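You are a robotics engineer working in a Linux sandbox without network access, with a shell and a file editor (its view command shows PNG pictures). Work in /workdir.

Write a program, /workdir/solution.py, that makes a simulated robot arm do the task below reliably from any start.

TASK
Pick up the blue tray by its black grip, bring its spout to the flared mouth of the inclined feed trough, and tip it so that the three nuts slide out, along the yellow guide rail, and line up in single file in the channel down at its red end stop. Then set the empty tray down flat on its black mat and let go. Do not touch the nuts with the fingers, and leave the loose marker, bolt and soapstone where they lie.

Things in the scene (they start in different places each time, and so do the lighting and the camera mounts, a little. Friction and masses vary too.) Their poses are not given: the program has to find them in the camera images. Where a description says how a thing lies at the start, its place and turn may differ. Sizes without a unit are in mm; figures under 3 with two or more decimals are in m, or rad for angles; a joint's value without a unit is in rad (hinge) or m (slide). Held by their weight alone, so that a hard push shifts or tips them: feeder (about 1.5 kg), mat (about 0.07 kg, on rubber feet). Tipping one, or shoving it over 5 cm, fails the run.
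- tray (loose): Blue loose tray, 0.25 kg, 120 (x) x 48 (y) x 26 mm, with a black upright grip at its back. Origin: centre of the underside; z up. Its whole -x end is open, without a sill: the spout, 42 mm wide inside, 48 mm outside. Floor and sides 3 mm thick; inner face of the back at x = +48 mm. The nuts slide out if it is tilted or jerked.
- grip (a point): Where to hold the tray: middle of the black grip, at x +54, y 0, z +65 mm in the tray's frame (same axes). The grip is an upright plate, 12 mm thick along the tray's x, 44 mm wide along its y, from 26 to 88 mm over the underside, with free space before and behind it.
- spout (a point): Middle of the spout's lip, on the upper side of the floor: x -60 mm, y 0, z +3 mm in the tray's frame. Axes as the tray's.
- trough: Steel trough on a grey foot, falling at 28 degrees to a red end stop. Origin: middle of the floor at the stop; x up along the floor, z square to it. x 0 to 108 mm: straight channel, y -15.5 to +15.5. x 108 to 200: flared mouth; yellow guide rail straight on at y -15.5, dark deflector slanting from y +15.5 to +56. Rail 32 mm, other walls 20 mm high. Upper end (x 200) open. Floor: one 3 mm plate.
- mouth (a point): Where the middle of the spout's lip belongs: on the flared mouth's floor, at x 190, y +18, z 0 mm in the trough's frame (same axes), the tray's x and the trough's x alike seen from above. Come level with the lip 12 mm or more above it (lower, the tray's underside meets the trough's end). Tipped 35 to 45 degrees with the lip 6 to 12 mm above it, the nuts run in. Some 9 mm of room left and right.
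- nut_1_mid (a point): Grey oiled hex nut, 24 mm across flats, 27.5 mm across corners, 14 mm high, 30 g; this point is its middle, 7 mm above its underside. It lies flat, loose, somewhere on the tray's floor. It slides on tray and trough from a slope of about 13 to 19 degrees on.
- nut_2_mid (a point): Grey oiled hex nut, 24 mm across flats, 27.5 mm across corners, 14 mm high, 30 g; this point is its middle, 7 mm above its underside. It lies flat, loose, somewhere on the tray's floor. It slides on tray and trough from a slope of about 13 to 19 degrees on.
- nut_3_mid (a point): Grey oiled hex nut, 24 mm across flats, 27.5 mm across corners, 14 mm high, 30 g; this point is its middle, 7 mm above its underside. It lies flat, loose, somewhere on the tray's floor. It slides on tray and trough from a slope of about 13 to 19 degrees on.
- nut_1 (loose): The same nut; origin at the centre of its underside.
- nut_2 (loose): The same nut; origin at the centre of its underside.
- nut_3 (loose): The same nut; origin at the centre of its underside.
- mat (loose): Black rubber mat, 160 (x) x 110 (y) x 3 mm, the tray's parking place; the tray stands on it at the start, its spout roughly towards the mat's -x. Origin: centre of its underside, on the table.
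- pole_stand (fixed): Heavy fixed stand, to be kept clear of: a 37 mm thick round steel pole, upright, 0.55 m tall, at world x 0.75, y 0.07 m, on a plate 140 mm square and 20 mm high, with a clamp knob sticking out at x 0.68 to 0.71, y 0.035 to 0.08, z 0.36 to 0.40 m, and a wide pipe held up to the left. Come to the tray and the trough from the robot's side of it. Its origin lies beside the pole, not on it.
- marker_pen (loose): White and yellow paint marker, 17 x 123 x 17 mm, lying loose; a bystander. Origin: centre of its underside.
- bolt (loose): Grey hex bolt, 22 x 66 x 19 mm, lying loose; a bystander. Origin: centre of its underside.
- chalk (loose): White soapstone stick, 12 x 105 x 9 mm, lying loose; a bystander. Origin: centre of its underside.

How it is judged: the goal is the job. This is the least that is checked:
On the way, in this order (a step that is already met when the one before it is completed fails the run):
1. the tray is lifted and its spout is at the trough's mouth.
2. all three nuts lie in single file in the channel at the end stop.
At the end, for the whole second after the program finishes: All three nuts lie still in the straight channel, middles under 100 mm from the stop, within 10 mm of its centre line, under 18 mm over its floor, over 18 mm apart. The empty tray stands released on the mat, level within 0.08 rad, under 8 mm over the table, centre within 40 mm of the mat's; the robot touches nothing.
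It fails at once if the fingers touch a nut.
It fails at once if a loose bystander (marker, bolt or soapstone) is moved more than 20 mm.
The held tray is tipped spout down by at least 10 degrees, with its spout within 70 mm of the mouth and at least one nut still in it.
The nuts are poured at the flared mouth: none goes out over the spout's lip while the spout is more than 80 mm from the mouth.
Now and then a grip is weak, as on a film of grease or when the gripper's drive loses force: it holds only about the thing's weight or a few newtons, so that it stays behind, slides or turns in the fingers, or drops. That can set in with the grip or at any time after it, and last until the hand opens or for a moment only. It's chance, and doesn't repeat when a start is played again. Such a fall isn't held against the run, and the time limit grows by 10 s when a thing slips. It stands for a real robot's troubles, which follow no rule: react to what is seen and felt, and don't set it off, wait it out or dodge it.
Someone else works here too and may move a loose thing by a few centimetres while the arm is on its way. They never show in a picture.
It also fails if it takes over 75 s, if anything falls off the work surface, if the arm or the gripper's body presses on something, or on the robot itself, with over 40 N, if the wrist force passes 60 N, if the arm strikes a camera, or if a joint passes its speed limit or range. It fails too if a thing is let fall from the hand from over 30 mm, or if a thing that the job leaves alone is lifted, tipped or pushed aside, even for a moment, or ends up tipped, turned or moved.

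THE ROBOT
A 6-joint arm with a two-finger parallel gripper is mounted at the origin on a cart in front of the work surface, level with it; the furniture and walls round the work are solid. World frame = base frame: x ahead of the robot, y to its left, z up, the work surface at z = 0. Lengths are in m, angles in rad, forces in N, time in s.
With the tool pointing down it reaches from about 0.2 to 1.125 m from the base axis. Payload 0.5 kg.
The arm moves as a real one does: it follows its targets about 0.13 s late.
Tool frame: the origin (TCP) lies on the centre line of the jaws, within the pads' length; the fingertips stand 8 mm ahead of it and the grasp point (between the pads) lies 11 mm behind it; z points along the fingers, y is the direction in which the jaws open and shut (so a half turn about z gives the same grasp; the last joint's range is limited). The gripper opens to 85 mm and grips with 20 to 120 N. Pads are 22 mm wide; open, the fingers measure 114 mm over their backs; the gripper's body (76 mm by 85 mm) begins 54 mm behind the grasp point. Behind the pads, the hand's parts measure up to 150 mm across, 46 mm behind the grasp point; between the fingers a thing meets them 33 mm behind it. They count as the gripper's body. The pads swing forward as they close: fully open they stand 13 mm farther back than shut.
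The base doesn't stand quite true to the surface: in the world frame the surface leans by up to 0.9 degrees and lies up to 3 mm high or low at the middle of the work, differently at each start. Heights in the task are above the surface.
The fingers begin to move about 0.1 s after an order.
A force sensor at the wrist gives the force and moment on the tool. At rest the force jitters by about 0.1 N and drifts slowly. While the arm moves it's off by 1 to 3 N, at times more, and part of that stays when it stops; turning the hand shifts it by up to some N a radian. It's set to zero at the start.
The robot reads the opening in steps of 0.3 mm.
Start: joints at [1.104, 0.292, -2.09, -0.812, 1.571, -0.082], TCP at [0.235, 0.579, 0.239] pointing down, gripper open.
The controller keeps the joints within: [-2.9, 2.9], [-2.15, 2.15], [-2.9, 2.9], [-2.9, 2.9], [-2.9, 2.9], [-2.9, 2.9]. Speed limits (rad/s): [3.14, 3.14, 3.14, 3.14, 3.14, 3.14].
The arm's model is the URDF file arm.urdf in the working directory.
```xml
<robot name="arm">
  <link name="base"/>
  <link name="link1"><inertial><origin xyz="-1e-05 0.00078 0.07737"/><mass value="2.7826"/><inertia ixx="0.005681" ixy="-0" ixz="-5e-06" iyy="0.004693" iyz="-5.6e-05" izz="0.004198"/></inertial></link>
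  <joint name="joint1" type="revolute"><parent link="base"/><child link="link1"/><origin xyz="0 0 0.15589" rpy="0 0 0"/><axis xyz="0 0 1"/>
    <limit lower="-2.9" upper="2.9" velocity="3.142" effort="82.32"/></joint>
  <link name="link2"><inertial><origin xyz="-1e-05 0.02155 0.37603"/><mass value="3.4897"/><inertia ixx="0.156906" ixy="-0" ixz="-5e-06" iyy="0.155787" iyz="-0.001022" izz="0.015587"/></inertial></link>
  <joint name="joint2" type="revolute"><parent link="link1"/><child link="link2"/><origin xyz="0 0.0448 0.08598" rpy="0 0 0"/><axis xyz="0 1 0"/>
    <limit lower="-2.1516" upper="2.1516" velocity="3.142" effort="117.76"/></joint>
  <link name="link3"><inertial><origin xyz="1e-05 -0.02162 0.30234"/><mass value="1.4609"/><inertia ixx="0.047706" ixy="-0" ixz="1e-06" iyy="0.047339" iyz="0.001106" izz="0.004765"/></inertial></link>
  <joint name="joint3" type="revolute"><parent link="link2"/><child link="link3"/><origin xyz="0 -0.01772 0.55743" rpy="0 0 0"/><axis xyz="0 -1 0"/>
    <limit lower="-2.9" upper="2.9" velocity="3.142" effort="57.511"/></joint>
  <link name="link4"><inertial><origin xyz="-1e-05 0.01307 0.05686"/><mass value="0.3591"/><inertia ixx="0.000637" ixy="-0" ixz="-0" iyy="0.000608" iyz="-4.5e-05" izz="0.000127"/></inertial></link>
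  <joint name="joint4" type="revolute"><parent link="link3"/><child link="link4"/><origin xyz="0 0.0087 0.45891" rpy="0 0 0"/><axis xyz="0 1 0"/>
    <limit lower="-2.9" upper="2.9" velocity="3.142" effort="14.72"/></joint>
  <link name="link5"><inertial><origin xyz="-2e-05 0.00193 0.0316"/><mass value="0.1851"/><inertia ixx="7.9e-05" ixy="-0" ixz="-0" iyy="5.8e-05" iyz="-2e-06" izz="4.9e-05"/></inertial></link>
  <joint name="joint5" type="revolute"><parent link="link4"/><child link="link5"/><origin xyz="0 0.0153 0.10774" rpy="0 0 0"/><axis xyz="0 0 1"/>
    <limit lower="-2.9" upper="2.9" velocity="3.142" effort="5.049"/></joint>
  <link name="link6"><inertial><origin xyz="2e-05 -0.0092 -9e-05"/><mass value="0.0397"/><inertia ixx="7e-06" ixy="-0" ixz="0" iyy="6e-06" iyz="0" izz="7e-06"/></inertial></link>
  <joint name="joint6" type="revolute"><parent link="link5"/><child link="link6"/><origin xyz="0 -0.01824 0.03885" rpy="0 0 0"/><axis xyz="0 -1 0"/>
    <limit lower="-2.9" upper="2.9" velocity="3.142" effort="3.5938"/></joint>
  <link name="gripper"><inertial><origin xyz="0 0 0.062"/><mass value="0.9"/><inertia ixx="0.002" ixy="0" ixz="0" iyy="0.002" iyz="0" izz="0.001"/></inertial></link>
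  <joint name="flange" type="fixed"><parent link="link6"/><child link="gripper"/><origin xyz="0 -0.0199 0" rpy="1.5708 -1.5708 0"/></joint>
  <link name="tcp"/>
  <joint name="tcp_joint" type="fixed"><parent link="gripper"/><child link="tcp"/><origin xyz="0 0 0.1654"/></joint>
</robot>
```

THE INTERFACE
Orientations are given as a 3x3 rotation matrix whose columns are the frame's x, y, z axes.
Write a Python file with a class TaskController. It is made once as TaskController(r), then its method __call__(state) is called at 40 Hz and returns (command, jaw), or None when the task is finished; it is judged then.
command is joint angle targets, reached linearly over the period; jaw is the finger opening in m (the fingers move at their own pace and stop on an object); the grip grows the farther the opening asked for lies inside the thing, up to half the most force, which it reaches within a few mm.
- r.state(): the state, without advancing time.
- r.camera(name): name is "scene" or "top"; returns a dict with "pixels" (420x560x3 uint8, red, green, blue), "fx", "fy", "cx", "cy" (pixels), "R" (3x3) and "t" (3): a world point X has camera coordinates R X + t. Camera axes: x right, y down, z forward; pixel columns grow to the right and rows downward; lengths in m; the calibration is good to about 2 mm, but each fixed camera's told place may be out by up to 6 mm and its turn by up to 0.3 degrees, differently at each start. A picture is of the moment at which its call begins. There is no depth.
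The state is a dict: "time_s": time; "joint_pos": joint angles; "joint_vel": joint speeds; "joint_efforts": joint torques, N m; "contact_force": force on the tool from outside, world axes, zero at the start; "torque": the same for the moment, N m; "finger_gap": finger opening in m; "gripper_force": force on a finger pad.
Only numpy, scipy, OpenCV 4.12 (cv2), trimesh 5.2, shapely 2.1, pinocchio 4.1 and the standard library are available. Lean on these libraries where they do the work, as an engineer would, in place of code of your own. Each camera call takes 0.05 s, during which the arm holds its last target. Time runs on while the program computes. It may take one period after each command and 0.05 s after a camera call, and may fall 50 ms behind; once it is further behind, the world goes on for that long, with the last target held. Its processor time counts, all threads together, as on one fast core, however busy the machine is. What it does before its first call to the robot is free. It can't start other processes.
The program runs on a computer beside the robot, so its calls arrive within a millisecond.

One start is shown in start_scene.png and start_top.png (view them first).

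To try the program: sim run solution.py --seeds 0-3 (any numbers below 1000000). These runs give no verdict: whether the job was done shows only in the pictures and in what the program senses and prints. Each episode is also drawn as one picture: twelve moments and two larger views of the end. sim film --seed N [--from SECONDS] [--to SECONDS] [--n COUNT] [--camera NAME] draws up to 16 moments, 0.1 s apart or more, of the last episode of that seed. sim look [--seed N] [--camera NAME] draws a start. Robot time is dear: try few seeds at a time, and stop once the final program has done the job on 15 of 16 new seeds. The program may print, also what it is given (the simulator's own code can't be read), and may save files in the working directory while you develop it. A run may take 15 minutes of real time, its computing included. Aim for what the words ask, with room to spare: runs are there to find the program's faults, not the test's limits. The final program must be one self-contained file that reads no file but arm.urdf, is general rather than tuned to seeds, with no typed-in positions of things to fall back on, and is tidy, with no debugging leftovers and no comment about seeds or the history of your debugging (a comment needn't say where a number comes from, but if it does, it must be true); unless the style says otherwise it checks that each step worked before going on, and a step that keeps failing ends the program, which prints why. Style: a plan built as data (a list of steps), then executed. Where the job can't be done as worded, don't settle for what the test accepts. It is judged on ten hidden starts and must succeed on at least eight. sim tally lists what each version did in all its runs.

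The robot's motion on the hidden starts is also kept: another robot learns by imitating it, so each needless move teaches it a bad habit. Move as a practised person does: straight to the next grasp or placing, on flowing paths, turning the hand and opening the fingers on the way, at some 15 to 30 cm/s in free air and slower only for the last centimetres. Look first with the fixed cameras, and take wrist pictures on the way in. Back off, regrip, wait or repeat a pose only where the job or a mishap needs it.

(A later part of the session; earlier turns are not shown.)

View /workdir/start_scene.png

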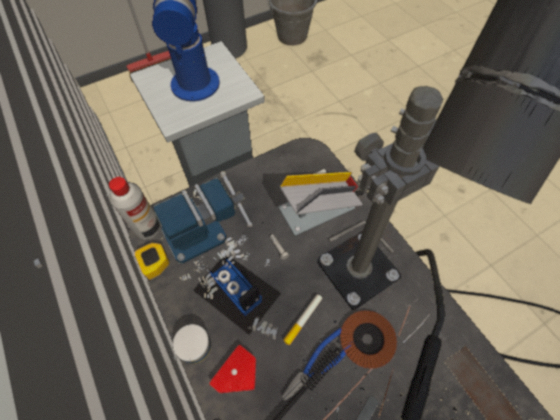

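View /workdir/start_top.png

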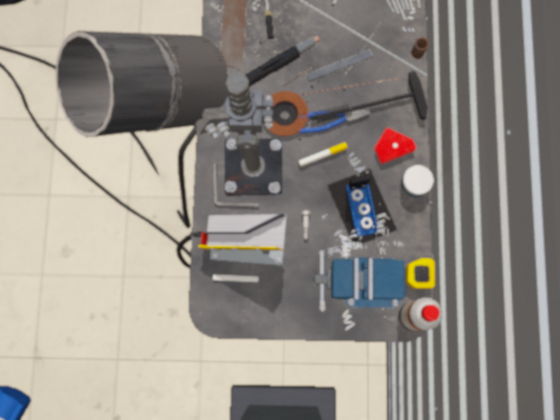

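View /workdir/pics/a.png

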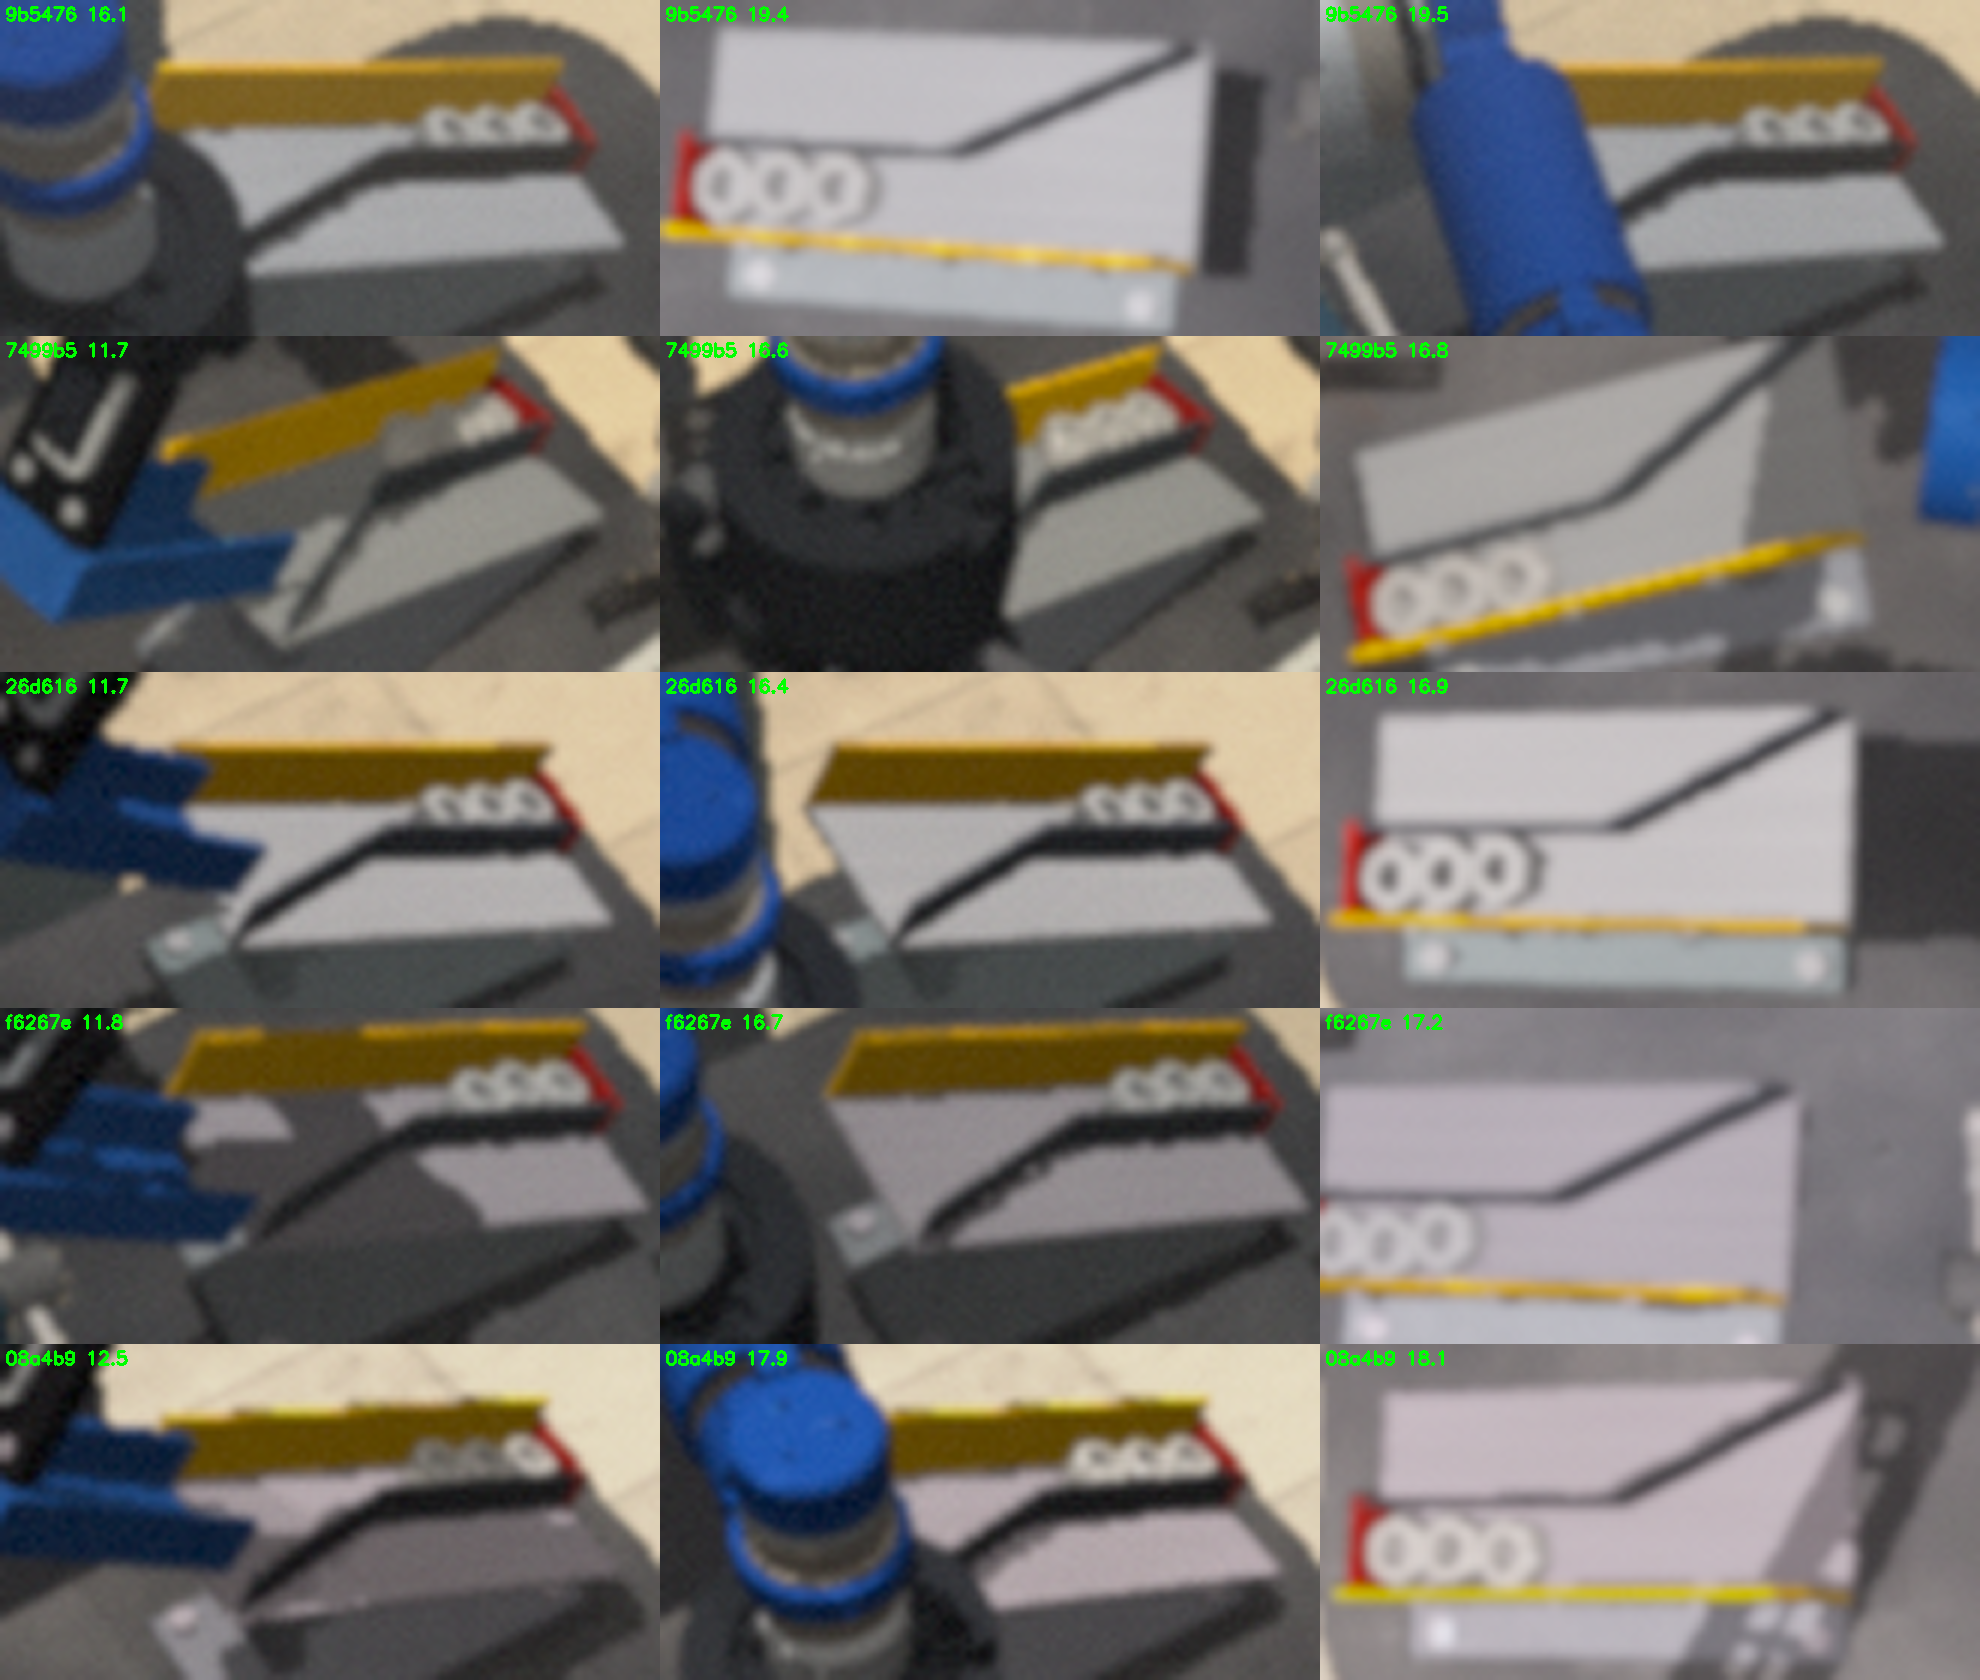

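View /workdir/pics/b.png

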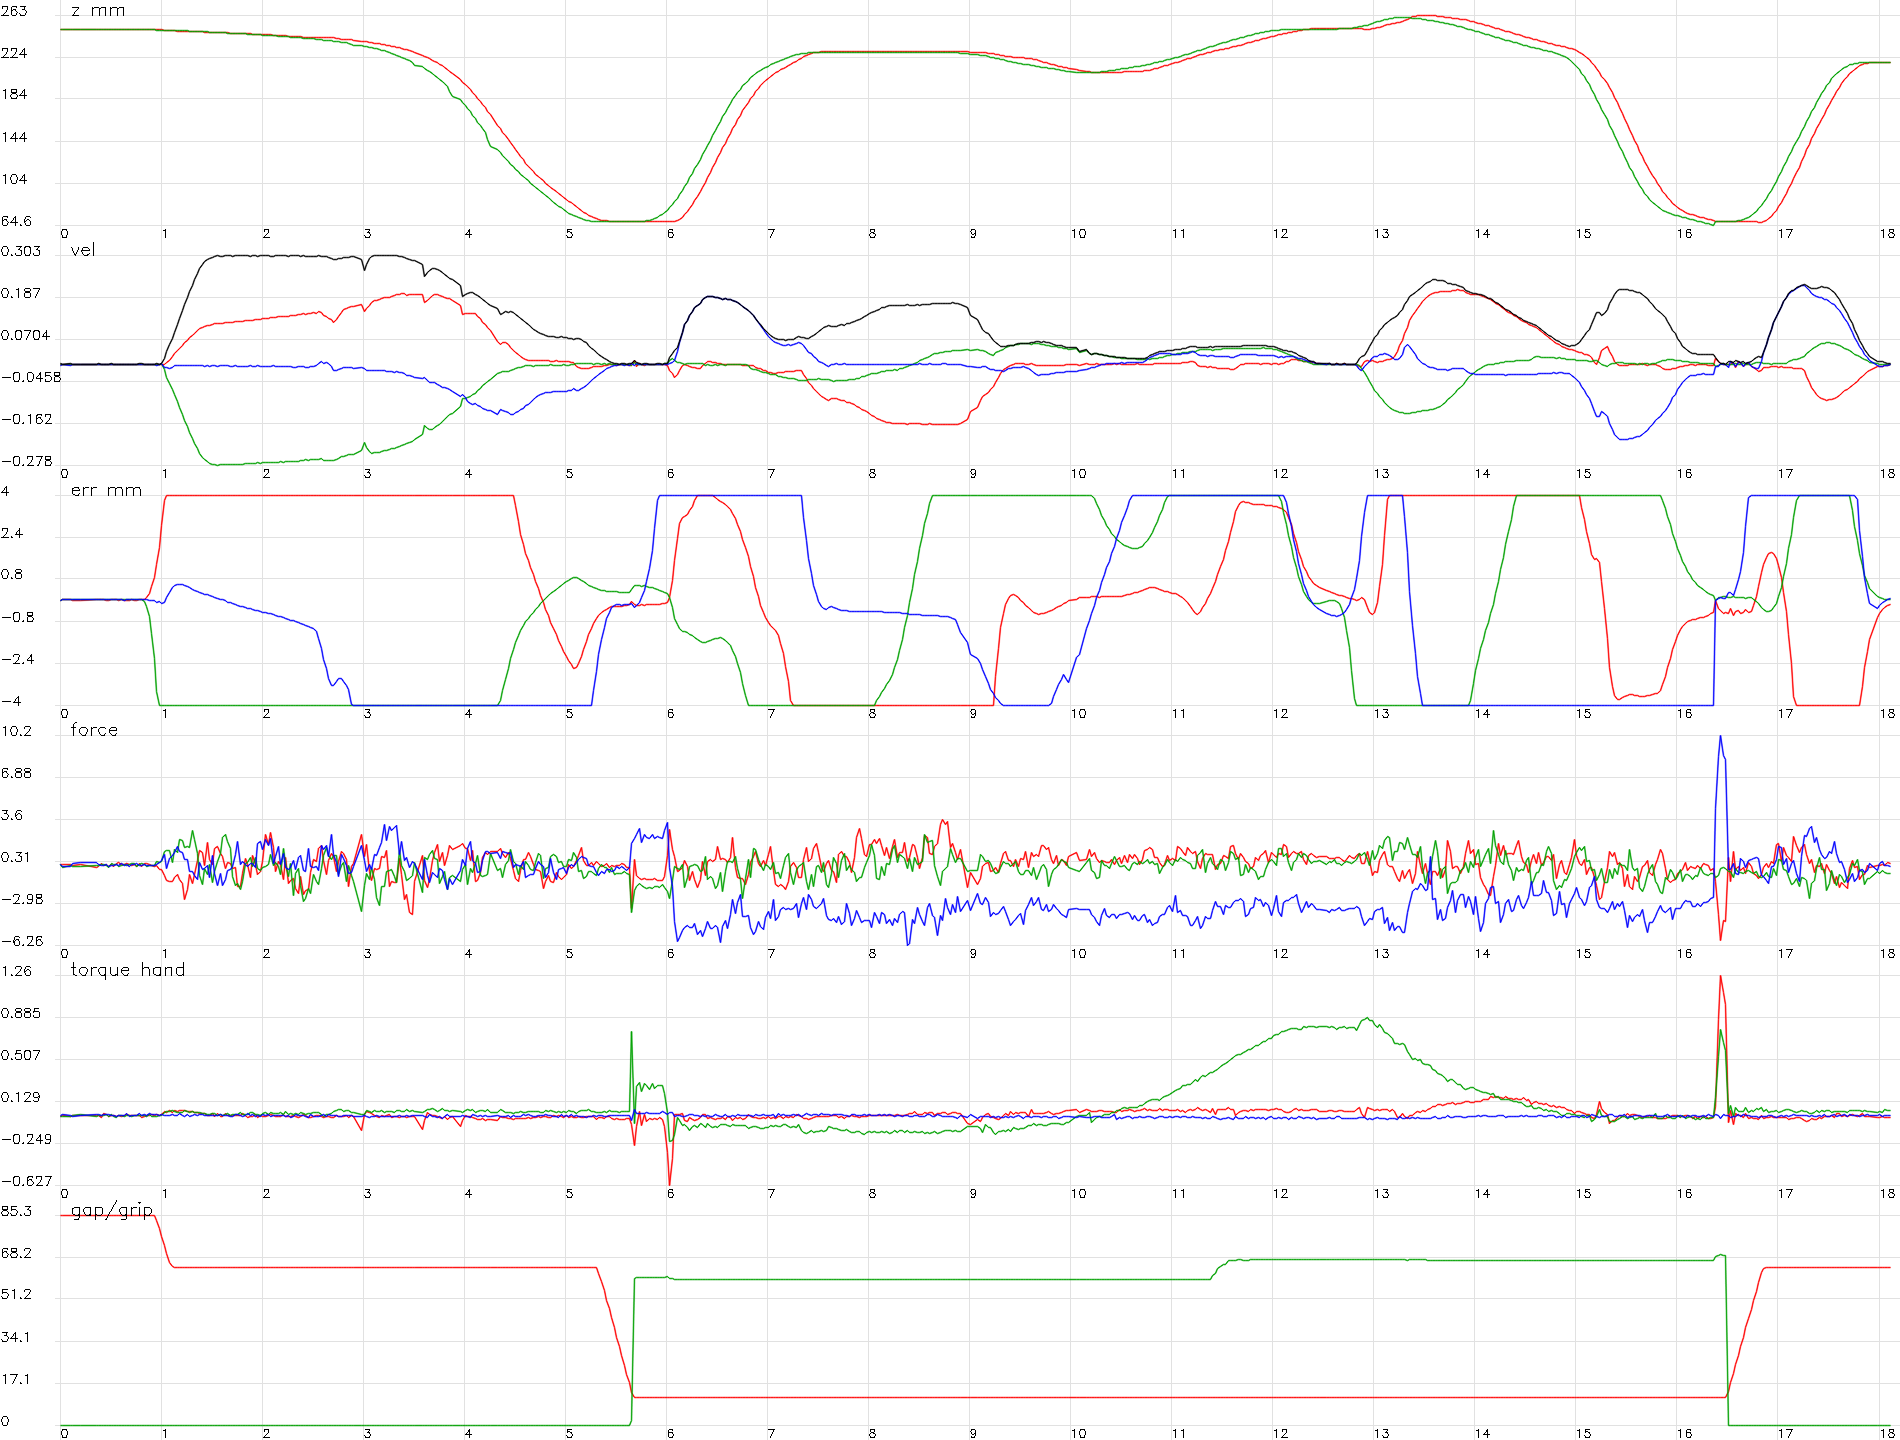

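```bash
cd /workdir; cp solution.py dev/v2.py; python3 - <<'E'
s=open('solution.py').read()
def rep(a,b):
    global s
    assert s.count(a)==1,(s.count(a),a); s=s.replace(a,b)
def between(a,b,new):
    global s
    i=s.index(a); j=s.index(b,i) if b else len(s); s=s[:i]+new+s[j:]
rep("from collections import deque, namedtuple\n","from collections import Counter, deque, namedtuple\nfrom itertools import product\n")
between("def wrap(","def apply(",'''def tilt(frame):
    return np.arccos(min(1, frame.rotation[2, 2]))


def at_height(frame, z):
    return up(z - frame.translation[2]) * frame


def coordinates(frame):
    """x, y, z, yaw, pitch, roll; the yaw within half a turn of the last joint's mid range."""
    roll, pitch, yaw = pin.rpy.matrixToRpy(frame.rotation)
    middle = np.arctan2(frame.translation[1], frame.translation[0]) - np.pi / 2
    return np.r_[frame.translation, middle + (yaw - middle + np.pi) % (2 * np.pi) - np.pi, pitch, roll]


def bezier(frames, share):
    """The pose at a share of the curve with these control poses; two give a straight line."""
    points = np.array([coordinates(frame) for frame in frames])
    while len(points) > 1:
        points = points[:-1] + share * np.diff(points, axis=0)
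    return pose(points[0, :3], *points[0, 3:])


''')
rep('''        parts = [((0, 0, 0.17), (0, 0, 0.09), 0.046), ((-0.04, 0, 0.055), (0.04, 0, 0.055), 0.022),
                 ((0, 0, 0.04), (0, 0, -0.005), 0.02)]
''','''        parts = [((0, 0, 0.17), (0, 0, 0.09), 0.046), ((-0.04, 0, 0.055), (0.04, 0, 0.055), 0.022),
                 ((0, 0, 0.04), (0, 0, -0.005), 0.02)]
        links.append((at[3], self.data.oMi[4] * np.array([0, -0.08, 0]), 0.035))
''')
between("    def __init__(self, hand, time):","# ---------------------------------------------------------------- vision",'''    def __init__(self, hand, time):
        self.time = time
        self.halt(hand)

    def halt(self, hand):
        self.legs = deque()
        self.trail = deque([coordinates(hand)] * len(self.WINDOW), len(self.WINDOW))

    def resting(self):
        return not self.legs and np.ptp(self.trail, axis=0).max() < 1e-3

    def advance(self, time):
        while self.time < time - PERIOD / 2:
            self.time += PERIOD
            point, left = self.trail[-1], PERIOD
            while self.legs and left > 0:
                leg = self.legs[0]
                way = coordinates(leg.goal()) - point
                needs = max(np.linalg.norm(way[:3]) / leg.speed, np.linalg.norm(way[3:]) / leg.turn, 1e-9)
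                point = point + way * min(1, left / needs)
                if needs <= left:
                    self.legs.popleft()
                left -= needs
            self.trail.append(point)
        point = self.WINDOW @ np.array(self.trail)
        return pose(point[:3], *point[3:])


''')
rep('''def disc(size):''','''def at_once(generator):
    """Run a pausing function to its end."""
    try:
        while True:
            next(generator)
    except StopIteration as end:
        return end.value


def disc(size):''')
rep('''            use &= cv2.dilate(np.uint8(nuts), disc(5)) == 0
''','''            use &= cv2.dilate(np.uint8(nuts), disc(5)) == 0
        else:
            use &= cv2.dilate(self.paint("blue")[window], disc(5)) == 0
''')
rep("def align(self, shape, frame, tilt):","def align(self, shape, frame, lean):")
rep("[tilt ** -2] * 2","[lean ** -2] * 2")
between("    def stand(self","    def where(",'''    def stand(self, name, frame, height):
        """Start a thing afresh at about this pose, upright at a height over the table."""
        x, y, _ = self.frames["table"].actInv(frame.translation)
        self.reset(name, pose((x, y, height), heading(frame)), self.STANDING)

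    def drop(self, frame, spread):
        """Start the tray afresh at about this pose, out of the hand."""
        self.held = False
        self.reset("tray", self.frames["table"].actInv(frame), spread)

''')
between("        grip = hand.actInv(self.where(","class Mishap",'''        offsets = pin.log6(hand.actInv(self.where("tray") * GRIP)).vector
        self.frames["tray"] = pin.exp6(free * offsets) * GRIP.inverse()
        self.held = True

    def fuse(self, name, sightings, gate=np.inf):
        """Take in sightings of one thing, unless their chi-square is over the gate. True if taken."""
        total, pull, surprise = np.linalg.inv(self.cov), np.zeros(len(self.cov)), 0.0
        for view, seen, info in sightings:
            expected = self.expected(name, view)
            J = np.zeros((6, len(self.cov)))
            J[:, self.span(name)] = np.eye(6)
            J[:, self.span(view.name)] = -expected.actionInverse
            if not (name == "tray" and self.held):
                J[:, self.span("table")] = self.frames[name].actionInverse
            error = pin.log6(expected.actInv(seen)).vector
            total += J.T @ info @ J
            pull += J.T @ info @ error
            surprise += error @ info @ error
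        change = np.linalg.solve(total, pull)
        self.chi2 = surprise - pull @ change
        if surprise - pull @ change > gate:
            return False
        self.cov = np.linalg.inv(total)
        for other in self.frames:
            self.frames[other] = self.frames[other] * pin.exp6(change[self.span(other)])
        return True

    def search(self, name, view, reach, turns=(0.0,)):
        """The best match of a thing near where it is expected; None if it doesn't show there."""
        tries = []
        for turn in turns:
            tries.append(view.match(SHAPES[name], self.expected(name, view) * pose(yaw=turn), reach))
            if len(tries) % 4 == 0:
                yield
        best = max(tries, key=lambda match: match.gain)
        return best if best.score > 0.1 and best.visible > 0.3 else None

    def sight(self, name, views, reach, turns=(0.0,), lean=0.3 * DEG):
        """Sightings of a thing in those views that show it."""
        found = []
        for view in views:
            match = yield from self.search(name, view, reach, turns)
            if match:
                found.append(Sighting(view, *(yield from view.align(SHAPES[name], match.frame, lean))))
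        return found

    def in_place(self, name, view):
        """Whether a thing is where it was, as far as this view can tell."""
        still, best = (view.match(SHAPES[name], self.expected(name, view), reach) for reach in (1, 20))
        return still.visible < 0.3 or (still.score > 0.15 and still.gain > 0.85 * best.gain)

    def follow(self, name, views):
        """Find a standing thing that has been shifted a few centimetres. True if it was found."""
        for view in views:
            match = yield from self.search(name, view, 28, TURNS[name])
            if match and match.score > 0.3:
                eye, seen = self.frames[view.name].translation, self.frames[view.name] * match.frame
                along = (self.where(name).translation[2] - eye[2]) / (seen.translation[2] - eye[2])
                self.stand(name, pose(eye + along * (seen.translation - eye), heading(seen)), HEIGHTS[name])
                if name != "mat":
                    self.fuse(name, (yield from self.sight(name, views, 4)))
                return True
        return False


''')
rep('''

# ---------------------------------------------------------------- arm''','''HEIGHTS = {"tray": MAT_THICKNESS, "mouth": MOUTH_HEIGHT, "mat": 0.0}
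TURNS = {"tray": np.linspace(-0.48, 0.48, 9), "mouth": np.linspace(-0.24, 0.24, 13), "mat": np.linspace(-0.5, 0.5, 11)}


# ---------------------------------------------------------------- arm''')
between("class Mishap","def spot_trough(",'''def triangulate(views, pixels):
    """The world point nearest the rays through one pixel of each view, and how far it lies off them."""
    across = []
    for view, pixel in zip(views, pixels):
        ray = view.told.rotation @ view.ray(pixel)
        across.append(np.eye(3) - np.outer(ray, ray) / (ray @ ray))
    offsets = np.concatenate([a @ view.told.translation for a, view in zip(across, views)])
    point = np.linalg.lstsq(np.vstack(across), offsets, rcond=None)[0]
    return point, np.linalg.norm(np.vstack(across) @ point - offsets)


def spot_tray(views, pitches=(0,), rolls=(0,)):
    """Rough pose of the blue blob most like the tray in both views, trying these attitudes; or None."""
    shape = SHAPES["tray"]

    def rate(centre, angles):
        frame = pose(centre, *angles) * pose(-shape.centre * (1, 1, 0.3))
        matches = [view.match(shape, view.told.actInv(frame), 9) for view in views]
        origin, miss = triangulate(views, [v.pixel(m.frame.translation) for v, m in zip(views, matches)])
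        return sum(m.gain for m in matches), min(m.score for m in matches), centre, angles, pose(origin, *angles)

    tries = []
    for pair in product(*(view.blobs("blue", 200) for view in views)):
        centre, miss = triangulate(views, [blob.mean(0) for blob in pair])
        if miss < 0.025 and -0.03 < centre[2] < 0.2:
            axis = np.linalg.eigh(np.cov(views[0].on_plane(pair[0], centre[2])[:, :2].T))[1][:, 1]
            yaws = np.arctan2(axis[1], axis[0]) + np.array([-0.15, 0.15, np.pi - 0.15, np.pi + 0.15])
            tries += [rate(centre, np.array(angles)) for angles in product(yaws, pitches, rolls)]
    steps = np.eye(3)[[True, len(pitches) > 1, len(rolls) > 1]]
    tries = sorted(tries, key=lambda found: -found[0])[:len(steps) + 1]
    for size in (0.16, 0.08, 0.04):
        for step in (*steps, *-steps):
            tries = [max(found, rate(found[2], found[3] + size * step), key=lambda found: found[0]) for found in tries]
    best = max(tries, key=lambda found: found[0], default=None)
    return best[-1] if best and best[1] > 0.3 else None


''')
rep('''    if best is None or best.score < 0.2:
        raise Mishap("the trough is not in sight")
    return view.told * best.frame
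''','''    return view.told * best.frame if best and best.score > 0.3 else None


def count_nuts(view, mouth):
    """Nuts in file at the stop, told by the length of yellow rail they hide; None if the arm is in the way."""
    x = np.arange(4, 104)
    edge = apply(mouth * CHANNEL, MM * np.c_[x, np.full(len(x), -8), np.full(len(x), 14)])
    cols, rows = np.int32(view.pixel(edge).round()).T
    if not view.free[rows, cols].all():
        return None
    hidden = cv2.blur(np.float32(view.paint("yellow")[rows, cols] == 0), (1, 15)).ravel() > 0.3
    return round(x[np.argmin(np.r_[hidden[:-1], False])] / 25)
''')
between("# ---------------------------------------------------------------- the job",None,'''# ---------------------------------------------------------------- the job

class Mishap(Exception):
    """A step did not work. Its kind decides how the plan goes on."""


class Unseen(Mishap):
    """Something is not in the pictures."""


class Lost(Mishap):
    """The tray is neither in the hand nor where it was thought to be."""


class Slipping(Mishap):
    """The tray is still between the fingers, but not firmly."""


class Bumped(Mishap):
    """The held tray has met something."""


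class NotLinedUp(Mishap):
    """The nuts are not all at the stop."""


# A step is a method of the controller; its guards are checked in every period while it runs.
Step = namedtuple("Step", "action guards for_nuts", defaults=((), False))

PLAN = [
    Step("survey"),
    Step("reach", ("hand_clear",)),
    Step("grip"),
    Step("carry", ("tray_held", "grip_firm", "tray_clear"), for_nuts=True),
    Step("pour", ("tray_held", "tray_clear"), for_nuts=True),
    Step("return_to_mat", ("tray_held", "tray_clear")),
    Step("set_down", ("tray_held",)),
    Step("release"),
    Step("inspect"),
]

# For each kind of mishap: the steps to put in, and where the plan resumes (None: at the failed step).
RECOVERIES = {
    Unseen: ([], None),
    Lost: ([Step("stand_back"), Step("refind")], "reach"),
    Slipping: ([Step("put_back", ("tray_held",)), Step("set_down", ("tray_held",)), Step("reopen")], "grip"),
    Bumped: ([Step("ease_off", ("tray_held",))], None),
    NotLinedUp: ([], "pour"),
}
TRIES = 3               # mishaps of one kind in one step that are put up with

OPEN, NEARLY_SHUT, SHUT = 64 * MM, 40 * MM, 0.0
CARRY_HEIGHT = 0.165    # of the spout: clears the trough's rail and the vice
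TIP = 40 * DEG


class TaskController:
    def __init__(self, r):
        self.robot, self.arm = r, Arm()
        self.state = r.state()
        self.command = np.array(self.state["joint_pos"], float)
        self.jaw = self.state["finger_gap"]
        self.start = self.hand()
        self.glide = Glide(self.start, self.state["time_s"])
        self.ahead = 0.0
        self.forces = deque([np.zeros(3)], 2)
        self.tare = np.zeros(3)
        self.world = self.picked_at = self.trough_view = None
        self.nuts, self.poured, self.slipped = 0, False, False
        self.job = self.execute()

    def __call__(self, state):
        self.state = state
        self.forces.append(np.array(state["contact_force"], float))
        if next(self.job, "ended") == "ended":
            return None
        goal = self.glide.advance(self.robot.state()["time_s"] + PERIOD + self.ahead)
        step = self.arm.joints(goal, self.command) - self.command
        self.command = self.command + step / max(1, np.abs(step).max() / (2.4 * PERIOD))
        return self.command.copy(), self.jaw

    def execute(self):
        todo, mishaps = deque(PLAN), Counter()
        while todo:
            step = todo[0]
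            try:
                if not (step.for_nuts and self.poured):
                    for _ in getattr(self, step.action)():
                        yield
                        for guard in step.guards:
                            getattr(self, guard)()
                todo.popleft()
            except Mishap as mishap:
                print(f"{self.state['time_s']:.1f} s, {step.action}: {mishap}")
                self.ahead = 0.0
                self.glide.halt(self.hand())
                mishaps[step.action, type(mishap)] += 1
                if mishaps[step.action, type(mishap)] <= TRIES:
                    extra, resume = RECOVERIES[type(mishap)]
                    rest = PLAN[[s.action for s in PLAN].index(resume):] if resume else list(todo)
                    todo = deque(extra + rest)
                elif isinstance(mishap, NotLinedUp):
                    self.poured = True      # nothing more to try; the tray is parked before ending
                else:
                    print(f"giving up: {step.action} keeps failing")
                    return
        print("done" if self.nuts == 3 else f"failed: {self.nuts} of the 3 nuts are seen at the stop")

    # -------- sensing

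    def hand(self):
        return self.arm.hand(np.array(self.state["joint_pos"], float))

    def force(self):
        return np.mean(self.forces, 0) - self.tare

    def spout(self):
        return self.world.where("tray", self.hand()) * SPOUT

    def distance(self, goal):
        return np.linalg.norm(self.hand().translation - goal.translation)

    def look(self, names=CAMERAS):
        """Take pictures. The target is led a little first, to even out the hold during each."""
        views = []
        for name in names:
            self.ahead = PERIOD
            yield
            self.ahead = 0.0
            q = np.array(self.robot.state()["joint_pos"], float)
            views.append(View(name, self.robot.camera(name), self.arm.hand(q), self.arm.capsules(q)))
            yield
        return views

    def sight_held(self, views):
        """Update how the tray sits in the hand; returns how far it has slid, if it has."""
        world = self.world
        seen = yield from world.sight("tray", views, 16, lean=1 * DEG)
        if not seen or world.fuse("tray", seen, gate=60):
            return 0.0 if seen else np.inf
        before = (world.frames["tray"] * GRIP).translation
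        world.loosen("tray", [2 * MM, 10 * MM, 20 * MM, 6 * DEG, 2 * DEG, 0])
        world.fuse("tray", seen)
        self.slipped = True
        return np.linalg.norm((world.frames["tray"] * GRIP).translation - before)

    def count(self, view):
        nuts = count_nuts(view, self.world.expected("mouth", view))
        if nuts is not None:
            self.nuts = nuts
            self.poured |= nuts == 3

    def hand_clear(self):
        if np.linalg.norm(self.force()) > 9:
            raise Lost("the hand has met something")

    def tray_clear(self):
        if np.linalg.norm(self.force() + (0, 0, 3)) > 9:
            raise Bumped("the tray has met something")

    def tray_held(self):
        if self.state["finger_gap"] < 8 * MM:
            raise Lost("the tray is not in the fingers")

    def grip_firm(self):
        if self.state["gripper_force"] < 30:
            raise Slipping("the grip has weakened")

    # -------- moving

    def wait(self, seconds):
        end = self.state["time_s"] + seconds
        return self.until(lambda: self.state["time_s"] >= end)

    def until(self, done):
        while not done():
            yield

    def legs_left(self, count):
        return self.until(lambda: len(self.glide.legs) <= count)

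    def move(self, goal, speed, turn=1.0):
        self.glide.legs.append(Leg(goal, speed, turn))

    def move_spout(self, goal, speed, turn=1.0):
        self.move(lambda: goal() * (self.world.frames["tray"] * SPOUT).inverse(), speed, turn)

    def traverse(self, start, goal, speed, turn):
        """The spout goes straight while the tray turns about it."""
        for share in (0.25, 0.5, 0.75, 1):
            self.move_spout(lambda share=share: bezier([start, goal()], share), speed, turn)

    def lift(self):
        """Raise the tray clear and level it; returns where its spout then is."""
        start = self.spout()
        level = pose(start.translation, heading(start))
        high = at_height(level, max(CARRY_HEIGHT, start.translation[2]))
        self.move_spout(lambda: up(0.012 + 0.06 * np.sin(tilt(start))) * start, 0.08)
        if start.translation[2] < CARRY_HEIGHT - 0.04:
            self.move_spout(lambda: up(-0.022) * high, 0.18)
        return high

    def by_grip(self, height=0.0):
        """Hand over the grip; if the tray lies rolled, turned about the jaws' axis towards upright."""
        grip = self.world.where("tray") * GRIP
        roll = np.arctan2(-grip.rotation[2, 1], grip.rotation[2, 2])
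        roll = 0.0 if abs(roll) < 10 * DEG else np.clip(roll, -50 * DEG, 50 * DEG)
        return grip * pose(roll=roll) * up(height + 8 * MM * abs(np.sin(roll)))

    def by_mouth(self, back, height, tip=0.0):
        return self.world.where("mouth") * pose((back, 0, height), pitch=-tip)

    def by_mat(self, height):
        return self.world.where("mat") * up(MAT_THICKNESS + height) * SPOUT

    def approach(self):
        """One curve to the grip, coming in from the robot's side of the pole."""
        start = self.hand()
        far = np.linalg.norm((start.translation - self.by_grip().translation)[:2])

        def curve(share):
            over = self.by_grip(min(0.17, 0.06 + far))
            outward = over.translation * (1, 1, 0) / np.linalg.norm(over.translation[:2])
            bend = at_height(pose(-min(0.22, 0.3 * far) * outward) * over, start.translation[2])
            return bezier([start, bend, over, self.by_grip(0.055)], share)

        for share in np.linspace(0, 1, 21)[1:]:
            self.move(lambda share=share: curve(share), np.interp(share, (0.5, 1), (0.3, 0.13)))
        self.move(self.by_grip, 0.08)

    def enter_mouth(self):
        self.move_spout(lambda: self.by_mouth(0.012, 0.028, 2 * DEG), 0.055)
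        self.move_spout(lambda: self.by_mouth(0, 0.016, 5 * DEG), 0.045)

    # -------- the plan's steps

    def survey(self):
        views = yield from self.look()
        found = {"tray": spot_tray(views), "mouth": spot_trough(views[1])}
        if any(frame is None for frame in found.values()):
            raise Unseen("the tray and the trough are not both in sight")
        self.world = world = World(views, (found["tray"].translation + found["mouth"].translation) / 2)
        for name, frame in found.items():
            world.stand(name, frame, HEIGHTS[name])
            seen = at_once(world.sight(name, views, 12, (-0.025, 0.0, 0.025)))
            if not seen:
                raise Unseen(f"the {name} does not fit its model")
            world.fuse(name, seen)
        world.stand("mat", world.where("tray"), 0.0)
        yield

    def reach(self):
        world = self.world
        self.jaw = OPEN
        self.approach()
        for distance in (0.3, 0.15):
            if self.distance(self.by_grip()) < distance - 0.05:
                continue
            yield from self.until(lambda: self.distance(self.by_grip()) < distance or self.glide.resting())
            views = yield from self.look(("scene",))
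            if not world.in_place("tray", views[0]):
                print("the tray has been moved")
                if distance < 0.2:
                    self.glide.halt(self.arm.hand(self.command))
                if not (yield from world.follow("tray", views)):
                    raise Lost("the tray is gone from its place")
                if not self.glide.legs:
                    self.approach()
        yield from self.until(lambda: self.distance(self.by_grip()) < 0.03 or self.glide.resting())
        self.jaw = NEARLY_SHUT
        yield from self.until(lambda: self.distance(self.by_grip()) < 0.005 or self.glide.resting())
        if self.distance(self.by_grip()) > 0.015:
            raise Lost("the grip is out of reach")

    def grip(self):
        self.jaw = SHUT
        self.tare = np.mean(self.forces, 0)
        end = self.state["time_s"] + 1.0
        self.trough_view, = yield from self.look(("top",))
        yield from self.until(lambda: self.state["gripper_force"] > 30 or self.state["finger_gap"] < 8 * MM
                              or self.state["time_s"] > end)
        if not 8 * MM < self.state["finger_gap"] < 17 * MM:
            raise Lost("the fingers have not shut on the grip")
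        self.world.take(self.hand())
        self.picked_at, self.slipped = self.spout(), False

    def carry(self):
        world = self.world
        self.traverse(self.lift(), lambda: self.by_mouth(0.045, 0.048), 0.17, 1.1)
        self.enter_mouth()
        if not world.in_place("mouth", self.trough_view):
            print("the trough has been moved")
            yield from world.follow("mouth", [self.trough_view])
        yield from self.legs_left(2)
        views = yield from self.look()
        self.trough_view = views[0]
        if not world.in_place("mouth", views[1]):
            print("the trough has been moved")
            self.glide.legs.clear()
            if not (yield from world.follow("mouth", views[::-1])):
                raise Unseen("the trough is gone from its place")
            self.move_spout(lambda: self.by_mouth(0.035, 0.048), 0.12)
            self.enter_mouth()
        if (yield from self.sight_held(views)) > 6 * MM:
            raise Slipping("the tray has slid in the fingers")
        yield from self.legs_left(0)

    def pour(self):
        """Tip slowly about the lip, so that the nuts leave one by one."""
        world = self.world
        for tip in np.linspace(0, TIP, 11)[2:]:
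            if tip > min(tilt(self.spout()), TIP - 0.01):
                height = np.interp(tip, (5 * DEG, 24 * DEG, TIP), (0.016, 0.010, 0.009))
                self.move_spout(lambda tip=tip, height=height: self.by_mouth(0, height, tip), 0.15,
                                0.2 if tip < 13 * DEG else 0.4)
        views = yield from self.look()
        yield from self.sight_held(views)
        yield from self.until(self.glide.resting)
        for _ in range(3):
            views = yield from self.look(("scene",))
            self.count(views[0])
            if self.poured:
                break
            yield from self.wait(0.25)
        else:
            raise NotLinedUp(f"{self.nuts} nuts are at the stop")
        self.move_spout(lambda: self.by_mouth(0.02, 0.035, 28 * DEG), 0.15)
        self.move_spout(lambda: self.by_mouth(0.035, 0.05, 20 * DEG), 0.2)
        yield from world.follow("mat", views)
        yield from self.sight_held(views)

    def return_to_mat(self):
        start = self.by_mouth(0.035, 0.05, 20 * DEG) if self.near_mouth() else self.lift()
        self.traverse(start, lambda: at_height(self.by_mat(0), CARRY_HEIGHT), 0.24, 1.4)
        yield from self.legs_left(0)
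        self.picked_at = None

    def near_mouth(self):
        return tilt(self.spout()) > 10 * DEG and np.linalg.norm(self.spout().translation - self.by_mouth(0, 0).translation) < 0.07

    def set_down(self):
        """Lower the tray until it is felt to stand; slowly from higher up if it may hang low."""
        place = self.picked_at if self.picked_at is not None else self.by_mat(0)
        height = lambda: self.spout().translation[2] - place.translation[2]
        doubt = self.slipped or self.state["gripper_force"] < 30
        while True:
            for above, speed in ((0.045, 0.2), (0.01, 0.06 if doubt else 0.11), (-0.006, 0.025)):
                if above < height():
                    self.move_spout(lambda above=above: up(above) * place, speed)
            yield from self.until(lambda: self.force()[2] > (1 if height() < 0.008 else 3) or self.glide.resting())
            self.glide.halt(self.hand())
            if height() < 0.008:
                break
            yield from self.wait(0.15)
            if self.force()[2] > -1:
                break
        if height() > 0.05:
            raise Bumped("the tray has met something over the mat")
        tray = self.world.where("tray", self.hand())
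        self.world.drop(at_height(tray, (place * SPOUT.inverse()).translation[2]), [3 * MM, 3 * MM, 1 * MM] + [1 * DEG] * 3)

    def release(self):
        self.jaw = OPEN
        yield from self.wait(0.1)
        hand = self.hand()
        self.move(lambda: hand * up(0.065), 0.2)
        self.move(lambda: pose((-0.05, 0.03, 0.085)) * hand * up(0.065), 0.22)
        yield from self.until(self.glide.resting)

    def inspect(self):
        world = self.world
        view, = yield from self.look(("scene",))
        if not (world.in_place("tray", view) or at_once(world.follow("tray", [view]))):
            raise Lost("the tray is not standing on the mat")
        if np.linalg.norm(world.where("mat").actInv(world.where("tray").translation)) > 0.025:
            raise Lost("the tray is off the middle of the mat")

    # -------- steps after a mishap

    def ease_off(self):
        hand = self.hand()
        self.move(lambda: up(0.012) * hand, 0.1)
        yield from self.until(self.glide.resting)
        yield from self.sight_held((yield from self.look()))

    def put_back(self):
        """Go over the place the tray came from if that is still below, else over the mat."""
        self.slipped = True
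        if np.linalg.norm((self.spout().translation - self.picked_at.translation)[:2]) > 0.02:
            yield from self.wait(0.2)
            if self.force()[2] > -1.2:
                raise Lost("the tray has come to rest on something")
            yield from self.return_to_mat()

    def reopen(self):
        self.jaw = NEARLY_SHUT
        yield from self.wait(0.15)
        self.move(self.by_grip, 0.08)
        yield from self.until(self.glide.resting)

    def stand_back(self):
        self.jaw = OPEN
        if self.world.held:
            self.world.drop(self.picked_at * SPOUT.inverse() if self.picked_at is not None
                            else self.world.where("mat") * up(MAT_THICKNESS), World.STANDING)
        yield from self.wait(0.3)
        hand = self.hand()
        clear = hand * up(0.06)
        high = pose((*clear.translation[:2] - (0.05, 0), max(0.23, clear.translation[2])), heading(hand))
        self.move(lambda: clear, 0.2)
        self.move(lambda: high, 0.25)
        yield from self.until(self.glide.resting)

    def refind(self):
        """Look for the tray near its last place; failing that, clear the view and look everywhere."""
        world = self.world
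        views = yield from self.look(("scene",))
        if at_once(world.follow("tray", views)) and world.in_place("tray", views[0]):
            return
        hand = self.hand()
        inward = pose((*(hand.translation[:2] * min(1, 0.45 / np.linalg.norm(hand.translation[:2]))), 0.25), heading(hand))
        for share in (0.25, 0.5, 0.75):
            self.move(lambda share=share: bezier([hand, inward, self.start], share), 0.3)
        yield from self.until(self.glide.resting)
        views = yield from self.look()
        frame = spot_tray(views, DEG * np.arange(-50, 51, 25), DEG * np.arange(-90, 91, 30))
        if frame is None:
            raise Unseen("the tray is not in sight")
        world.drop(frame, [0.03] * 3 + [10 * DEG] * 3)
        world.fuse("tray", at_once(world.sight("tray", views, 10, lean=3 * DEG)))
        at_once(world.follow("mouth", views[::-1]))
        at_once(world.follow("mat", views))
        self.count(views[1])
        print("found", coordinates(world.where("tray")).round(3), self.nuts)
        if tilt(self.by_grip()) > 55 * DEG:
            raise Unseen("the tray lies so that its grip can't be taken")
''')
open('solution.py','w').write(s)
h=open('dev/hook.py').read()
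h=h.replace("def _f(s,name,sg):","def _f(s,name,sg,**kw):").replace("r=_fuse(s,name,sg);","r=_fuse(s,name,sg,**kw); print('  fuse',round(_cur[0],2),name,len(sg),'chi2',round(s.chi2,1));")
open('dev/hook.py','w').write(h)
E
cat > dev/off3.py <<'E'
import sys,pickle,time,glob; sys.path.insert(0,'.')
from solution import *
np.set_printoptions(precision=2,suppress=True,linewidth=200)
a=Arm()
for f in sorted(glob.glob('data/run_*.pkl')):
    d=pickle.load(open(f,'rb')); V=[]
    for n,st,c in d['shots']:
        q=np.array(st['joint_pos']); V.append((st['time_s'],View(n,c,a.hand(q),a.capsules(q))))
    w=World([v for t,v in V[:2]],np.zeros(3)); w.frames={k:pin.SE3(x) for k,x in d['fuse'][1][5].items()}
    print(f)
    for t,v in V:
        o=''
        for name in ('tray','mouth'):
            if name=='tray' and t>5: o+=' '*30; continue
            s,b=(v.match(SHAPES[name],w.expected(name,v),r) for r in(1,20)); o+=f' {name} {int(w.in_place(name,v))} v{s.visible:.2f} s{s.score:5.2f} r{s.gain/b.gain:5.2f}'
        print(f'  {t:5.1f}',v.name[0],o,count_nuts(v,w.expected('mouth',v)) if v.name=='scene' else '')
E
export OMP_NUM_THREADS=1; python3 dev/off2.py 2>&1 | tail -12;  python3 dev/off3.py
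```

```text
  tray t 0.88  tray s 0.88  mouth t 0.47  mouth s 0.81   0 [450.4  -27.06 120.34] -94.1
  tray t 0.89  tray s 0.9  mouth t 0.71  mouth s 0.87   1 [539.19   6.37 118.72] -79.5
  tray t 0.84  tray s 0.87  mouth t 0.45  mouth s 0.81   2 [433.97  13.76 118.58] -92.7
  tray t 0.91  tray s 0.85  mouth t 0.42  mouth s 0.91   3 [514.45 -32.76 117.33] -93.9
  tray t 0.88  tray s 0.82  mouth t 0.58  mouth s 0.82   4 [508.06 -36.98 119.95] -93.2
  tray t 0.89  tray s 0.94  mouth t 0.59  mouth s 0.78   5 [442.44   9.33 119.46] -91.8
  tray t 0.87  tray s 0.83  mouth t 0.29  mouth s 0.85   6 [494.05 -47.27 119.55] -87.7
  tray t 0.88  tray s 0.93  mouth t 0.57  mouth s 0.82   7 [526.8  -20.13 118.86] -90.4
  tray t 0.84  tray s 0.8  mouth t 0.39  mouth s 0.8   8 [510.48 -50.14 117.95] -80.5
  tray t 0.89  tray s 0.87  mouth t 0.62  mouth s 0.85   9 [559.45   3.91 119.59] -81.2
  tray t 0.89  tray s 0.9  mouth t 0.56  mouth s 0.85   10 [484.87  36.17 119.32] -77.9
  tray t 0.86  tray s 0.84  mouth t 0.5  mouth s 0.85   11 [491.12  35.73 117.92] -85.1
data/run_08a4b9.pkl
    0.0 t  tray 1 v1.00 s 0.90 r 1.00 mouth 1 v1.00 s 0.59 r 1.00 
    0.1 s  tray 1 v1.00 s 0.93 r 1.00 mouth 1 v1.00 s 0.74 r 1.00 1
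    2.9 s  tray 1 v1.00 s 0.93 r 1.00 mouth 1 v1.00 s 0.72 r 1.00 1
    3.5 s  tray 1 v1.00 s 0.93 r 1.00 mouth 1 v0.28 s 0.39 r 1.00 None
    3.9 s  tray 1 v1.00 s 0.93 r 1.00 mouth 1 v0.49 s 0.70 r 1.00 1
    4.3 s  tray 1 v1.00 s 0.93 r 1.00 mouth 1 v0.80 s 0.76 r 1.00 1
    8.9 t                                mouth 1 v1.00 s 0.59 r 1.00 
    9.0 s                                mouth 1 v1.00 s 0.73 r 1.00 1
   10.0 t                                mouth 1 v1.00 s 0.60 r 1.00 
   10.1 s                                mouth 1 v1.00 s 0.70 r 1.00 1
   12.5 s                                mouth 1 v1.00 s 0.41 r 1.00 3
   17.9 s                                mouth 1 v0.53 s 0.36 r 1.00 3
   18.1 t                                mouth 1 v0.96 s 0.41 r 1.00 
data/run_26d616.pkl
    0.0 t  tray 1 v1.00 s 0.82 r 0.99 mouth 1 v1.00 s 0.47 r 0.97 
    0.1 s  tray 1 v1.00 s 0.85 r 1.00 mouth 1 v1.00 s 0.79 r 1.00 1
    3.0 s  tray 1 v1.00 s 0.84 r 1.00 mouth 1 v1.00 s 0.77 r 1.00 1
    3.6 s  tray 1 v1.00 s 0.84 r 1.00 mouth 1 v0.61 s 0.73 r 1.00 1
    4.0 s  tray 1 v1.00 s 0.85 r 1.00 mouth 1 v0.93 s 0.79 r 1.00 1
    4.3 s  tray 1 v0.43 s 0.46 r 1.00 mouth 1 v1.00 s 0.79 r 1.00 1
    8.2 t                                mouth 1 v1.00 s 0.48 r 0.97 
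    8.3 s                                mouth 1 v1.00 s 0.80 r 1.00 1
    9.2 t                                mouth 1 v1.00 s 0.47 r 0.97 
    9.3 s                                mouth 1 v1.00 s 0.74 r 1.00 1
   11.7 s                                mouth 1 v1.00 s 0.47 r 1.00 3
   16.4 s                                mouth 1 v0.94 s 0.63 r 1.00 3
   16.9 t                                mouth 1 v1.00 s 0.33 r 0.95 
data/run_7499b5.pkl
    0.0 t  tray 1 v1.00 s 0.88 r 1.00 mouth 1 v1.00 s 0.72 r 1.00 
    0.1 s  tray 1 v1.00 s 0.90 r 1.00 mouth 1 v1.00 s 0.88 r 1.00 1
    2.8 s  tray 1 v1.00 s 0.90 r 1.00 mouth 1 v1.00 s 0.90 r 1.00 1
    3.4 s  tray 1 v1.00 s 0.90 r 1.00 mouth 1 v0.92 s 0.38 r 1.00 1
    3.8 s  tray 1 v1.00 s 0.90 r 1.00 mouth 1 v0.38 s 0.75 r 1.00 None
    4.1 s  tray 1 v1.00 s 0.90 r 1.00 mouth 1 v0.46 s 0.79 r 1.00 None
    8.2 t                                mouth 1 v1.00 s 0.72 r 1.00 
    8.3 s                                mouth 1 v1.00 s 0.89 r 1.00 1
    9.2 t                                mouth 1 v1.00 s 0.72 r 1.00 
    9.3 s                                mouth 1 v1.00 s 0.81 r 1.00 1
   11.7 s                                mouth 1 v1.00 s 0.50 r 1.00 3
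   16.6 s                                mouth 1 v0.34 s 0.27 r 1.00 None
   16.8 t                                mouth 1 v0.95 s 0.59 r 1.00 
data/run_9b5476.pkl
    0.0 t  tray 1 v1.00 s 0.89 r 1.00 mouth 1 v1.00 s 0.51 r 1.00 
    0.1 s  tray 1 v1.00 s 0.88 r 1.00 mouth 1 v1.00 s 0.85 r 1.00 1
    2.0 t  tray 1 v1.00 s 0.89 r 1.00 mouth 1 v1.00 s 0.52 r 1.00 
    2.1 s  tray 1 v1.00 s 0.88 r 1.00 mouth 1 v1.00 s 0.87 r 1.00 1
    2.4 t  tray 1 v1.00 s 0.89 r 1.00 mouth 1 v1.00 s 0.57 r 1.00 
    2.5 s  tray 1 v1.00 s 0.87 r 1.00 mouth 1 v1.00 s 0.82 r 1.00 1
    2.9 t  tray 1 v1.00 s 0.88 r 1.00 mouth 1 v0.02 s 0.06 r 1.00 
    3.0 s  tray 1 v1.00 s 0.87 r 1.00 mouth 1 v0.79 s 0.85 r 1.00 None
    3.3 t  tray 1 v1.00 s 0.90 r 1.00 mouth 1 v0.65 s 0.40 r 1.00 
    3.4 s  tray 1 v1.00 s 0.90 r 1.00 mouth 1 v0.24 s 0.79 r 1.00 None
    3.8 t  tray 1 v0.00 s 0.00 r 0.00 mouth 1 v0.91 s 0.51 r 1.00 
    3.9 s  tray 1 v0.80 s 0.82 r 1.00 mouth 1 v0.46 s 0.81 r 1.00 None
    4.2 t  tray 1 v-0.00 s 0.00 r 0.00 mouth 1 v0.96 s 0.51 r 1.00 
    4.3 s  tray 1 v0.26 s 0.74 r 1.00 mouth 1 v0.66 s 0.82 r 1.00 1
    9.2 t                                mouth 1 v1.00 s 0.52 r 1.00 
    9.3 s                                mouth 1 v1.00 s 0.86 r 1.00 1
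   10.7 t                                mouth 1 v1.00 s 0.50 r 1.00 
   10.8 s                                mouth 1 v1.00 s 0.81 r 1.00 1
   13.8 t                                mouth 0 v0.42 s-0.02 r1718046690044146.25 
   13.9 s                                mouth 1 v1.00 s 0.57 r 1.00 3
   16.0 t                                mouth 1 v1.00 s 0.36 r 1.00 
   16.1 s                                mouth 1 v0.73 s 0.65 r 1.00 3
   19.4 t                                mouth 1 v0.94 s 0.35 r 1.00 
   19.5 s                                mouth 1 v0.61 s 0.59 r 1.00 3
data/run_f6267e.pkl
    0.0 t  tray 1 v1.00 s 0.91 r 1.00 mouth 1 v1.00 s 0.50 r 1.00 
    0.1 s  tray 1 v1.00 s 0.84 r 1.00 mouth 1 v1.00 s 0.91 r 1.00 1
    3.0 s  tray 1 v1.00 s 0.85 r 1.00 mouth 0 v1.00 s-0.57 r-0.67 4
    3.6 s  tray 1 v1.00 s 0.84 r 1.00 mouth 0 v0.63 s-0.56 r-0.59 4
    4.0 s  tray 1 v1.00 s 0.85 r 1.00 mouth 0 v0.79 s-0.59 r-0.61 4
    4.4 s  tray 1 v0.60 s 0.59 r 1.00 mouth 0 v0.99 s-0.59 r-0.66 4
    8.3 t                                mouth 0 v1.00 s-0.94 r-2.05 
    8.4 s                                mouth 0 v1.00 s-0.60 r-0.68 4
    9.4 t                                mouth 0 v1.00 s-0.94 r-2.09 
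    9.5 s                                mouth 0 v1.00 s-0.59 r-0.67 4
   11.8 s                                mouth 0 v1.00 s-0.67 r-0.93 4
   16.7 s                                mouth 0 v0.96 s-0.67 r-0.89 4
   17.2 t                                mouth 0 v1.00 s-0.94 r-3.11 
data/run_fa23bb.pkl
    0.0 t  tray 1 v1.00 s 0.88 r 1.00 mouth 1 v1.00 s 0.56 r 1.00 
    0.1 s  tray 1 v1.00 s 0.82 r 1.00 mouth 1 v1.00 s 0.83 r 1.00 1
    2.9 s  tray 1 v1.00 s 0.82 r 1.00 mouth 1 v1.00 s 0.84 r 1.00 1
    3.5 s  tray 1 v1.00 s 0.82 r 1.00 mouth 1 v0.49 s 0.75 r 1.00 None
    3.9 s  tray 1 v1.00 s 0.82 r 1.00 mouth 1 v0.62 s 0.78 r 1.00 1
    4.3 s  tray 1 v0.72 s 0.66 r 1.00 mouth 1 v0.85 s 0.82 r 1.00 1
    8.3 t                                mouth 1 v1.00 s 0.56 r 1.00 
    8.4 s                                mouth 1 v1.00 s 0.83 r 1.00 1
```

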